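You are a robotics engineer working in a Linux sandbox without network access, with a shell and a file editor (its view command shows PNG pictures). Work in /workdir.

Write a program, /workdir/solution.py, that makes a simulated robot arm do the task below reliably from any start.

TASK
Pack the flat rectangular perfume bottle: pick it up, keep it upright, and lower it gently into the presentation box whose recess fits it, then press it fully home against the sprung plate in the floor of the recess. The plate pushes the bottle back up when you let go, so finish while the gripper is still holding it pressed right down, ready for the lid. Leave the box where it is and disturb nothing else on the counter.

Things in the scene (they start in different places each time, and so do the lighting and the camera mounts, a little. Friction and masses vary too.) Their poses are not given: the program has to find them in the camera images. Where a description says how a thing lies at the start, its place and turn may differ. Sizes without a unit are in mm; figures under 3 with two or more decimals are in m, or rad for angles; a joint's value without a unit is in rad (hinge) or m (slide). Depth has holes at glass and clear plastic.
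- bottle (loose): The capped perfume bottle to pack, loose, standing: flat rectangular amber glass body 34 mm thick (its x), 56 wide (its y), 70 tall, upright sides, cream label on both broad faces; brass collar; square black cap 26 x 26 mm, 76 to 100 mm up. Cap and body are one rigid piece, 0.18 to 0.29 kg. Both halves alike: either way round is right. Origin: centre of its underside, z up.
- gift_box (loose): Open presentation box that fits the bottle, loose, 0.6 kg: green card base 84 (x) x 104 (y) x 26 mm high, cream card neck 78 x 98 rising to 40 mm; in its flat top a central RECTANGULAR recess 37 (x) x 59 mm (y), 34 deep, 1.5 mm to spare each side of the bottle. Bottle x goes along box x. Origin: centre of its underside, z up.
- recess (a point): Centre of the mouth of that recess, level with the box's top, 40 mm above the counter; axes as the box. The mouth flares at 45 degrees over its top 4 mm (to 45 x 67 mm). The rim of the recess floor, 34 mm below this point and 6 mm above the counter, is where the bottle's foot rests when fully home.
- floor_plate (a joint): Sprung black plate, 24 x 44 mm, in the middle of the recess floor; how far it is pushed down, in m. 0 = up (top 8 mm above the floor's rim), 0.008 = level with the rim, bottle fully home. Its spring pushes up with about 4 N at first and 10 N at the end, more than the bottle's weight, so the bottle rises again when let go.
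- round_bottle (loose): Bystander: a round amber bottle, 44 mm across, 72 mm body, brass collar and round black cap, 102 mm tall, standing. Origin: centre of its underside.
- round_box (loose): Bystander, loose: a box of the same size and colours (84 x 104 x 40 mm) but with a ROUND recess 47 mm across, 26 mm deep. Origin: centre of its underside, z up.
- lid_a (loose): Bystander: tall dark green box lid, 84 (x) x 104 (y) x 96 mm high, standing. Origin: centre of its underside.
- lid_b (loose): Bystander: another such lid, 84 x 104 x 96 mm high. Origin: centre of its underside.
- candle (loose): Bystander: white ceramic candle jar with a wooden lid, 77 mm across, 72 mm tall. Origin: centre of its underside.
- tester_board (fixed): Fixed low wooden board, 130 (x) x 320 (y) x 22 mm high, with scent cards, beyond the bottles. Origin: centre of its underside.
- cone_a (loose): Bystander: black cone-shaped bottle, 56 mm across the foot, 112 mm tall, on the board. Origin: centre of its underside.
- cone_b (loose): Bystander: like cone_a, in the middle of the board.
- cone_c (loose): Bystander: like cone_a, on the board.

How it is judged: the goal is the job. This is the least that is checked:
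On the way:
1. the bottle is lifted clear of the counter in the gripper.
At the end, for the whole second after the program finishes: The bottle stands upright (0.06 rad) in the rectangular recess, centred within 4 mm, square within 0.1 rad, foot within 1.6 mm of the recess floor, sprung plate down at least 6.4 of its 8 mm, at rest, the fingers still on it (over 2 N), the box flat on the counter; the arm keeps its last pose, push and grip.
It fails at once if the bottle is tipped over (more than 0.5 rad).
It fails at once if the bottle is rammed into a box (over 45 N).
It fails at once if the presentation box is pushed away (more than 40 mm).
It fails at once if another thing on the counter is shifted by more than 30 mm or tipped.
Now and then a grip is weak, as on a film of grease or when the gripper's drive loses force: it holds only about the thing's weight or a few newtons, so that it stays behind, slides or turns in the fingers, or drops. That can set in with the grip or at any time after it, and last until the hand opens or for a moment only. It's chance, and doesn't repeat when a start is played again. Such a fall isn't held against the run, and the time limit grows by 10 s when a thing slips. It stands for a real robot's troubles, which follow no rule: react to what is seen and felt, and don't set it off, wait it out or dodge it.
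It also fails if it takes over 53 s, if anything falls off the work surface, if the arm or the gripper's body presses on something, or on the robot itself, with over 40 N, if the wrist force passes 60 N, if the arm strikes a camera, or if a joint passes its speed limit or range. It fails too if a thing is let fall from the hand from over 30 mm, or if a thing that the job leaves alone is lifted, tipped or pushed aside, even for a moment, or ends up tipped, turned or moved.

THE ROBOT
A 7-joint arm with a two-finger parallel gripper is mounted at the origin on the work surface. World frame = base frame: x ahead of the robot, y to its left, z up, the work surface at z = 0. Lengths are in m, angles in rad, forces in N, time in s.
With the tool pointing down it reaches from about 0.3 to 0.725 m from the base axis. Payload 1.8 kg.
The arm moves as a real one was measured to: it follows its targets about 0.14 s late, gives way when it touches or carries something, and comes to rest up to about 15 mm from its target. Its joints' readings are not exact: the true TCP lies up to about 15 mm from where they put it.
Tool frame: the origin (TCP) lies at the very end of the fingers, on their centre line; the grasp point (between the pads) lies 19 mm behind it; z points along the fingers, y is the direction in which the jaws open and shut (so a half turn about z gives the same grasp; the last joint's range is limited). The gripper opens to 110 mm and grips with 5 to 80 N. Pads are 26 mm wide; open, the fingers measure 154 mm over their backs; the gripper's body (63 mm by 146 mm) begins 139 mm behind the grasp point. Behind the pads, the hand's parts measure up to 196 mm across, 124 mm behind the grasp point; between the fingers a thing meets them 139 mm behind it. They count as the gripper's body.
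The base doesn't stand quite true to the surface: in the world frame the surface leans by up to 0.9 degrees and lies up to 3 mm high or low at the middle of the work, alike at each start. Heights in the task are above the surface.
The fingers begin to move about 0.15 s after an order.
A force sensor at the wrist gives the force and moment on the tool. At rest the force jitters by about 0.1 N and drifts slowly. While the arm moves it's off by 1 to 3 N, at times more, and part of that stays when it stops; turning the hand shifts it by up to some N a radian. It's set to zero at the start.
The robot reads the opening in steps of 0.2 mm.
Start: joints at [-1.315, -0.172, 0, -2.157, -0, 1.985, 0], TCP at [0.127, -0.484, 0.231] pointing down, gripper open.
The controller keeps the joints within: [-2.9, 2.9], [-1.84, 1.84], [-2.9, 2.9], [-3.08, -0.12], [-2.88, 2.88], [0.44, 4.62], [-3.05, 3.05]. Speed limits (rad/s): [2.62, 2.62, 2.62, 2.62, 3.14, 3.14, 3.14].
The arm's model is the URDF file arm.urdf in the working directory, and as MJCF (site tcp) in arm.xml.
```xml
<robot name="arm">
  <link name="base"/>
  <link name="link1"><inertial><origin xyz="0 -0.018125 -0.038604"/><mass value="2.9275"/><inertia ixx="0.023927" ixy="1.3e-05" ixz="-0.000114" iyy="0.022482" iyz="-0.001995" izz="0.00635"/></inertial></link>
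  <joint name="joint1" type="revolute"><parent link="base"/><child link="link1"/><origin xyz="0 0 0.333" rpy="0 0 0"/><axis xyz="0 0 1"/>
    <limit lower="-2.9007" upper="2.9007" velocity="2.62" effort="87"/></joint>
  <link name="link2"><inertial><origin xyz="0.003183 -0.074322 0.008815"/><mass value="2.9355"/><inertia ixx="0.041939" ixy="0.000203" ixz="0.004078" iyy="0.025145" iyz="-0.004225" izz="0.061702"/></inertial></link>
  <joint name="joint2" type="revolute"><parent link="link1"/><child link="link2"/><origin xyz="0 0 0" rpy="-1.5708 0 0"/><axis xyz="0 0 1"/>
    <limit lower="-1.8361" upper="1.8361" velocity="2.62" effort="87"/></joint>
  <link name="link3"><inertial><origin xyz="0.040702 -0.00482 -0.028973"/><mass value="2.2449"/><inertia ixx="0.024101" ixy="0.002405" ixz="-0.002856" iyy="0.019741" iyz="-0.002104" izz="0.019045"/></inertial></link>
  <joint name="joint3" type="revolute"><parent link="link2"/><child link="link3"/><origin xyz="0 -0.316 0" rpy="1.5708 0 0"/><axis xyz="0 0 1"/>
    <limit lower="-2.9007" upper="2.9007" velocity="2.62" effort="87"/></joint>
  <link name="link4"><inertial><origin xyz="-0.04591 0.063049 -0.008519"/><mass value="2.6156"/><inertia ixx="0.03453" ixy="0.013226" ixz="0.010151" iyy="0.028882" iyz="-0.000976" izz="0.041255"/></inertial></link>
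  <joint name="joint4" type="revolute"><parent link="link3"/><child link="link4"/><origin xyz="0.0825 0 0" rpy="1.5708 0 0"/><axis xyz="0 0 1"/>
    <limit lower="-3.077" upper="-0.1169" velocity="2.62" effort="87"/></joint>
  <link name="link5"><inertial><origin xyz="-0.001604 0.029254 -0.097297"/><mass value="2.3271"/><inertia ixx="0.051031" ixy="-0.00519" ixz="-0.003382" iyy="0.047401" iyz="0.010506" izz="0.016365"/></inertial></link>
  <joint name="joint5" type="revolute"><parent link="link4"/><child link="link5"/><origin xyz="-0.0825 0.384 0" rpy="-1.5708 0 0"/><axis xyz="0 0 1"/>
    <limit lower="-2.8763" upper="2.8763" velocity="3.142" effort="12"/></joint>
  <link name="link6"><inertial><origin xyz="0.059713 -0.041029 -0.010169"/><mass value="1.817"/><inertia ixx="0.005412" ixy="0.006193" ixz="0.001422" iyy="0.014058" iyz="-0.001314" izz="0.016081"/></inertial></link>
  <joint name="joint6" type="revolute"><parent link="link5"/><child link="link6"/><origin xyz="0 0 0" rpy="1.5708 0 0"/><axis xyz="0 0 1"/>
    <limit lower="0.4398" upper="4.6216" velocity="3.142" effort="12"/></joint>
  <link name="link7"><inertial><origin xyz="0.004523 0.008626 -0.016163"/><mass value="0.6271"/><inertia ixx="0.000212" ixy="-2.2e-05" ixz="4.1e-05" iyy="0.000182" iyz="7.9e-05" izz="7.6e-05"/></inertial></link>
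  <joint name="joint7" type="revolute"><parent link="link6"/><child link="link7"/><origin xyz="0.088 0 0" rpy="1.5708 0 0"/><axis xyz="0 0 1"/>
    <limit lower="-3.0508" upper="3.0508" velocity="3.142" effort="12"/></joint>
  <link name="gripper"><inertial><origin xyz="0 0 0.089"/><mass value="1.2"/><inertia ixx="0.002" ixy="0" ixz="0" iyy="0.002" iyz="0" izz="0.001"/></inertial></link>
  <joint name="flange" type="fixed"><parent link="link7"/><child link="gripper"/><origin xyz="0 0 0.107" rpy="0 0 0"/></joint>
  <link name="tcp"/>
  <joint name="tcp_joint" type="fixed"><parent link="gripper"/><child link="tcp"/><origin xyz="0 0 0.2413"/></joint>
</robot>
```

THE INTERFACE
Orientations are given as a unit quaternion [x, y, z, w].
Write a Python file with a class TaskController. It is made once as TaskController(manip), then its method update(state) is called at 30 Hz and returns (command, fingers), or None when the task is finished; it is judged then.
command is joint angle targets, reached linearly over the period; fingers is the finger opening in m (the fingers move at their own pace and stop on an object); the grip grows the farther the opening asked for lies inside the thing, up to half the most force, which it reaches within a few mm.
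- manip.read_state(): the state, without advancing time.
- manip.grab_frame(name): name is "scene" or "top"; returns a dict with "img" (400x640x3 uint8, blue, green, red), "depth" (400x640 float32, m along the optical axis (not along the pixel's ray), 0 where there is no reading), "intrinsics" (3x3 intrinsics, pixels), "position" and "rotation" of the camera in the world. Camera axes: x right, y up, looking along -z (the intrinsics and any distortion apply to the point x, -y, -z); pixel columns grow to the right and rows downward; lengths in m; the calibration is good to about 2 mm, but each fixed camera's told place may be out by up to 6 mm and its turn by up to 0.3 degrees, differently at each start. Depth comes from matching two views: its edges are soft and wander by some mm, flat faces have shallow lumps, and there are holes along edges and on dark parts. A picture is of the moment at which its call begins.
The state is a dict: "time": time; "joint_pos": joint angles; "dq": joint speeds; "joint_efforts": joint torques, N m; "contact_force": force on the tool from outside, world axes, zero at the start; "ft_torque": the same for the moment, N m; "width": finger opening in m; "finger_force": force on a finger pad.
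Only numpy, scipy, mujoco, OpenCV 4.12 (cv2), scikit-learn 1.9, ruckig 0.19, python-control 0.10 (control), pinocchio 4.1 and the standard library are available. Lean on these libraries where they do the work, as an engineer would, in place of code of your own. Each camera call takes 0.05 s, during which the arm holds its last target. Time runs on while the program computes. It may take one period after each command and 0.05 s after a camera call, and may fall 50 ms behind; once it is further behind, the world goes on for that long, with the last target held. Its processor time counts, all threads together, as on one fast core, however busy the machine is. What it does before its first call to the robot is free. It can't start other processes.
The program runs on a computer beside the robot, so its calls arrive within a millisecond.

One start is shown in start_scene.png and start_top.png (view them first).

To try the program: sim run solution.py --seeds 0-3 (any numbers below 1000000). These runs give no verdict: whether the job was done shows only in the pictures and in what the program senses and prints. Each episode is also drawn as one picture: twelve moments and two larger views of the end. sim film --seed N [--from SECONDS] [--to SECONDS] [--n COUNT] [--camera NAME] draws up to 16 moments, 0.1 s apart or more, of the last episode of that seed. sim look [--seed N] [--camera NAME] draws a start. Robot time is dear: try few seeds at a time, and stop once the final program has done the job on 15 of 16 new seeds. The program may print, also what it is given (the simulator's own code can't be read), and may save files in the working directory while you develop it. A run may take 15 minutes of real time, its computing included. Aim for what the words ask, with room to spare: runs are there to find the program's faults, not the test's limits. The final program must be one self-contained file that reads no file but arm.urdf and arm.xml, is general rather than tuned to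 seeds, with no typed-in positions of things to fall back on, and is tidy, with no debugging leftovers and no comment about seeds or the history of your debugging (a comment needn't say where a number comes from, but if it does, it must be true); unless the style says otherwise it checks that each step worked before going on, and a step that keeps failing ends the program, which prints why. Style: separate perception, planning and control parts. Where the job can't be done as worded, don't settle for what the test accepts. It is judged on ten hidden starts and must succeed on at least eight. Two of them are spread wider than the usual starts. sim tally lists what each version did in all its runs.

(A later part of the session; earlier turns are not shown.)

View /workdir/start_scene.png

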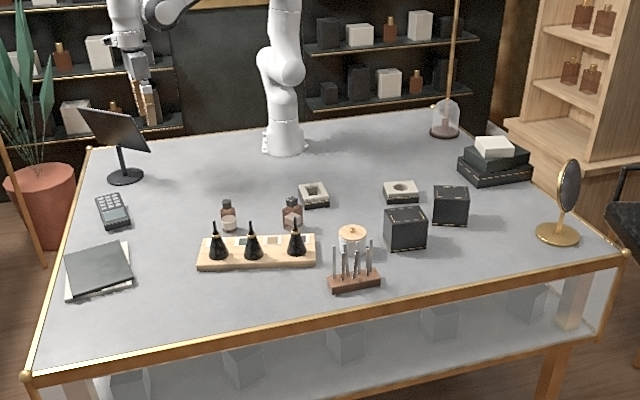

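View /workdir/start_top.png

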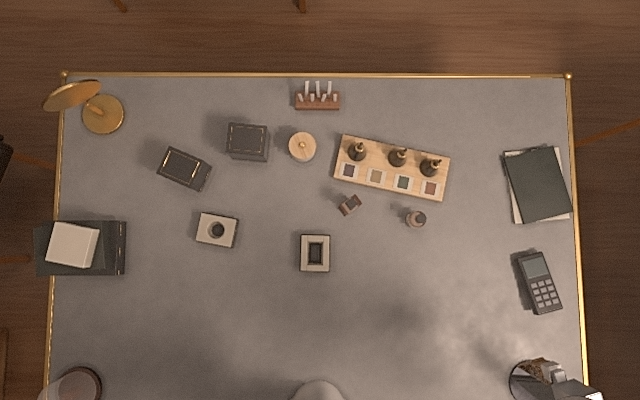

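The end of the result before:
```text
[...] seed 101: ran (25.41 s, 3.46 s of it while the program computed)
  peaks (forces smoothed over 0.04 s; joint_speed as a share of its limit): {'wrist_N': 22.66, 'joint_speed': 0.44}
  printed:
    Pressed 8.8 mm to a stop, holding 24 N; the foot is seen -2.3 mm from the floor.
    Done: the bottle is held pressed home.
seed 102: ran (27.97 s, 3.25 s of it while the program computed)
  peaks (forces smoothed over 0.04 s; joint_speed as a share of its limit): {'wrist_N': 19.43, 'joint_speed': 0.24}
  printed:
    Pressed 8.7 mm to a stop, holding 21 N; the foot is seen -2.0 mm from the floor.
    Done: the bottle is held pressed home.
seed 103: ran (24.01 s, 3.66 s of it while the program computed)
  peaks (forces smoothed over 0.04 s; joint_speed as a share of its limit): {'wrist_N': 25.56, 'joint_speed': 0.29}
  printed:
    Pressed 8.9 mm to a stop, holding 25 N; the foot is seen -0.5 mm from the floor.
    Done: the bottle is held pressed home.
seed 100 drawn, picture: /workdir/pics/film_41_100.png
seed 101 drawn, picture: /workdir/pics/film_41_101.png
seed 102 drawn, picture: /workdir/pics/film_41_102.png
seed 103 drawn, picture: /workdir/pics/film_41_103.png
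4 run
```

```bash
cd /workdir; PYTHONPATH=dev python3 - <<'E'
from ed import *
span("        self.arm.frozen = True\n","        push = self.arm",'''        self.foot_is_at(FLOOR_HEIGHT)
        seen = self.look(box, sunk_to=BOX_HEIGHT)
        gap = seen.foot[2] - seen.sag(box.position) - FLOOR_HEIGHT
        self.arm.frozen = True
        try:
            yield from self.wait(0.3)
        finally:
            self.arm.frozen = False
''')
rep('''            gripped_at = self.arm.target[:3].copy()
''','''            gripped_at = self.arm.target[:3].copy()
            yield from self.wait(DT)
''')
E
sim run solution.py --seeds 200-207 | grep -v -e printed: | sed 's/peaks.*limit)//'
```

```text
seed 200: ran (28.37 s, 3.42 s of it while the program computed)
  : {'wrist_N': 18.9, 'joint_speed': 0.22}
    Pressed 9.1 mm to a stop, holding 22 N; the foot is seen +0.2 mm from the floor.
    Done: the bottle is held pressed home.
seed 201: ran (25.62 s, 3.47 s of it while the program computed)
  : {'wrist_N': 19.94, 'joint_speed': 0.35}
    Pressed 8.8 mm to a stop, holding 22 N; the foot is seen -1.4 mm from the floor.
    Done: the bottle is held pressed home.
seed 202: ran (26.94 s, 3.82 s of it while the program computed)
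  : {'wrist_N': 21.74, 'joint_speed': 0.27}
    Pressed 9.0 mm to a stop, holding 23 N; the foot is seen -0.4 mm from the floor.
    Done: the bottle is held pressed home.
seed 203: ran (28.57 s, 3.95 s of it while the program computed)
  : {'wrist_N': 19.3, 'joint_speed': 0.23}
    Pressed 9.0 mm to a stop, holding 22 N; the foot is seen -1.3 mm from the floor.
    Done: the bottle is held pressed home.
seed 204: ran (26.58 s, 4.13 s of it while the program computed)
  : {'wrist_N': 20.71, 'joint_speed': 0.28}
    Pressed 8.7 mm to a stop, holding 23 N; the foot is seen -2.7 mm from the floor.
    Done: the bottle is held pressed home.
seed 205: ran (25.56 s, 4.11 s of it while the program computed)
  : {'wrist_N': 19.11, 'joint_speed': 0.42}
    Pressed 8.7 mm to a stop, holding 21 N; the foot is seen -2.5 mm from the floor.
    Done: the bottle is held pressed home.
seed 206: ran (25.87 s, 4.06 s of it while the program computed)
  : {'wrist_N': 24.03, 'joint_speed': 0.36}
    Pressed 9.0 mm to a stop, holding 20 N; the foot is seen -2.0 mm from the floor.
    Done: the bottle is held pressed home.
seed 207: ran (25.98 s, 3.57 s of it while the program computed)
  : {'wrist_N': 22.71, 'joint_speed': 0.33}
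    Pressed 8.9 mm to a stop, holding 24 N; the foot is seen -1.6 mm from the floor.
    Done: the bottle is held pressed home.
seed 200 drawn, picture: /workdir/pics/film_49_200.png
seed 201 drawn, picture: /workdir/pics/film_49_201.png
seed 202 drawn, picture: /workdir/pics/film_49_202.png
seed 203 drawn, picture: /workdir/pics/film_49_203.png
seed 204 drawn, picture: /workdir/pics/film_49_204.png
seed 205 drawn, picture: /workdir/pics/film_49_205.png
seed 206 drawn, picture: /workdir/pics/film_49_206.png
seed 207 drawn, picture: /workdir/pics/film_49_207.png
8 run
```

```bash
cd /workdir; sim run solution.py --seeds 208-215 | grep -v -e printed: -e drawn | sed 's/peaks.*limit)//'; sim tally; python3 - <<'E'
import cv2,glob,numpy as np
T=[]
for s in range(200,216):
    a=cv2.imread(glob.glob(f'pics/film_*_{s}.png')[0])[800:960,860:1060];a=cv2.resize(a,None,fx=2.4,fy=2.4,interpolation=cv2.INTER_CUBIC);cv2.putText(a,str(s),(5,20),0,.7,(0,0,255),2);T.append(a)
cv2.imwrite('pics/c.png',np.vstack([np.hstack(T[i:i+4]) for i in range(0,16,4)]))
E
```

View /workdir/pics/c.png

```text
seed 208: ran (39.31 s, 3.96 s of it while the program computed)
  : {'wrist_N': 23.25, 'joint_speed': 0.31}
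    The bottle has slid 0 mm and turned 0.06 rad in the fingers.
    Pressed 9.5 mm to a stop, holding 24 N; the foot is seen +4.7 mm from the floor.
    The bottle is not home: gripping it again.
    Pressed 8.1 mm to a stop, holding 21 N; the foot is seen +3.1 mm from the floor.
    Done: the bottle is held pressed home.
seed 209: ran (25.45 s, 4.1 s of it while the program computed)
  : {'wrist_N': 18.41, 'joint_speed': 0.35}
    Pressed 8.8 mm to a stop, holding 21 N; the foot is seen -1.9 mm from the floor.
    Done: the bottle is held pressed home.
seed 210: ran (27.96 s, 3.81 s of it while the program computed)
  : {'wrist_N': 23.49, 'joint_speed': 0.33}
    Pressed 9.0 mm to a stop, holding 26 N; the foot is seen -1.2 mm from the floor.
    Done: the bottle is held pressed home.
seed 211: ran (28.12 s, 3.61 s of it while the program computed)
  : {'wrist_N': 20.66, 'joint_speed': 0.36}
    Pressed 8.7 mm to a stop, holding 23 N; the foot is seen -1.8 mm from the floor.
    Done: the bottle is held pressed home.
seed 212: ran (26.09 s, 3.67 s of it while the program computed)
  : {'wrist_N': 22.52, 'joint_speed': 0.38}
    The grip is weak: gripping again.
    Pressed 8.9 mm to a stop, holding 25 N; the foot is seen -0.3 mm from the floor.
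    Done: the bottle is held pressed home.
seed 213: ran (24.43 s, 4.42 s of it while the program computed)
  : {'wrist_N': 18.28, 'joint_speed': 0.31}
    Pressed 9.1 mm to a stop, holding 21 N; the foot is seen -2.1 mm from the floor.
    Done: the bottle is held pressed home.
seed 214: ran (44.65 s, 6.73 s of it while the program computed)
  : {'wrist_N': 22.64, 'joint_speed': 0.23}
    The bottle has slid 0 mm and turned 0.15 rad in the fingers.
    The bottle met the rim: aiming again.
    The bottle has slid 0 mm and turned -0.17 rad in the fingers.
    The bottle met the rim: aiming again.
    Pressed 10.4 mm to a stop, holding 22 N; the foot is seen -2.0 mm from the floor.
    Done: the bottle is held pressed home.
seed 215: ran (26.97 s, 3.49 s of it while the program computed)
  : {'wrist_N': 18.86, 'joint_speed': 0.21}
    Pressed 8.8 mm to a stop, holding 21 N; the foot is seen -0.9 mm from the floor.
    Done: the bottle is held pressed home.
8 run
versions 1-7: 22 runs
version 8, dev/logged.py: 4 runs, on seeds 10-13; peak wrist force 24 N, highest fall 0 mm, largest shift of a thing to be left alone 1 mm
version 9, dev/inj_aim.py: 1 runs, on seeds 12; peak wrist force 19 N, highest fall 0 mm, largest shift of a thing to be left alone 4 mm
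version 10, dev/inj_drop.py: 1 runs, on seeds 13; peak wrist force 4 N, highest fall 41 mm, largest shift of a thing to be left alone 0 mm
version 11, dev/inj_press.py: 1 runs, on seeds 7; peak wrist force 25 N, highest fall 0 mm, largest shift of a thing to be left alone 0 mm
version 12, dev/inj_recess.py: 1 runs, on seeds 5; peak wrist force 20 N, highest fall 0 mm, largest shift of a thing to be left alone 0 mm
version 13, dev/inj_over.py: 1 runs, on seeds 3; peak wrist force 21 N, highest fall 0 mm, largest shift of a thing to be left alone 0 mm
version 14, dev/inj_part.py: 1 runs, on seeds 1; peak wrist force 20 N, highest fall 0 mm, largest shift of a thing to be left alone 2 mm
version 15, dev/inj_drop.py: 1 runs, on seeds 13; peak wrist force 4 N, highest fall 41 mm, largest shift of a thing to be left alone 0 mm
version 16, dev/inj_drop.py: 2 runs, on seeds 13-14; peak wrist force 4 N, highest fall 38 mm, largest shift of a thing to be left alone 0 mm
version 17, dev/inj_drop.py: 2 runs, on seeds 8-9; peak wrist force 20 N, highest fall 0 mm, largest shift of a thing to be left alone 1 mm
version 18, solution.py: 4 runs, on seeds 100-103; peak wrist force 26 N, highest fall 0 mm, largest shift of a thing to be left alone 0 mm
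version 19, solution.py as it stands: 16 runs, on seeds 200-215; peak wrist force 24 N, highest fall 0 mm, largest shift of a thing to be left alone 5 mm
```

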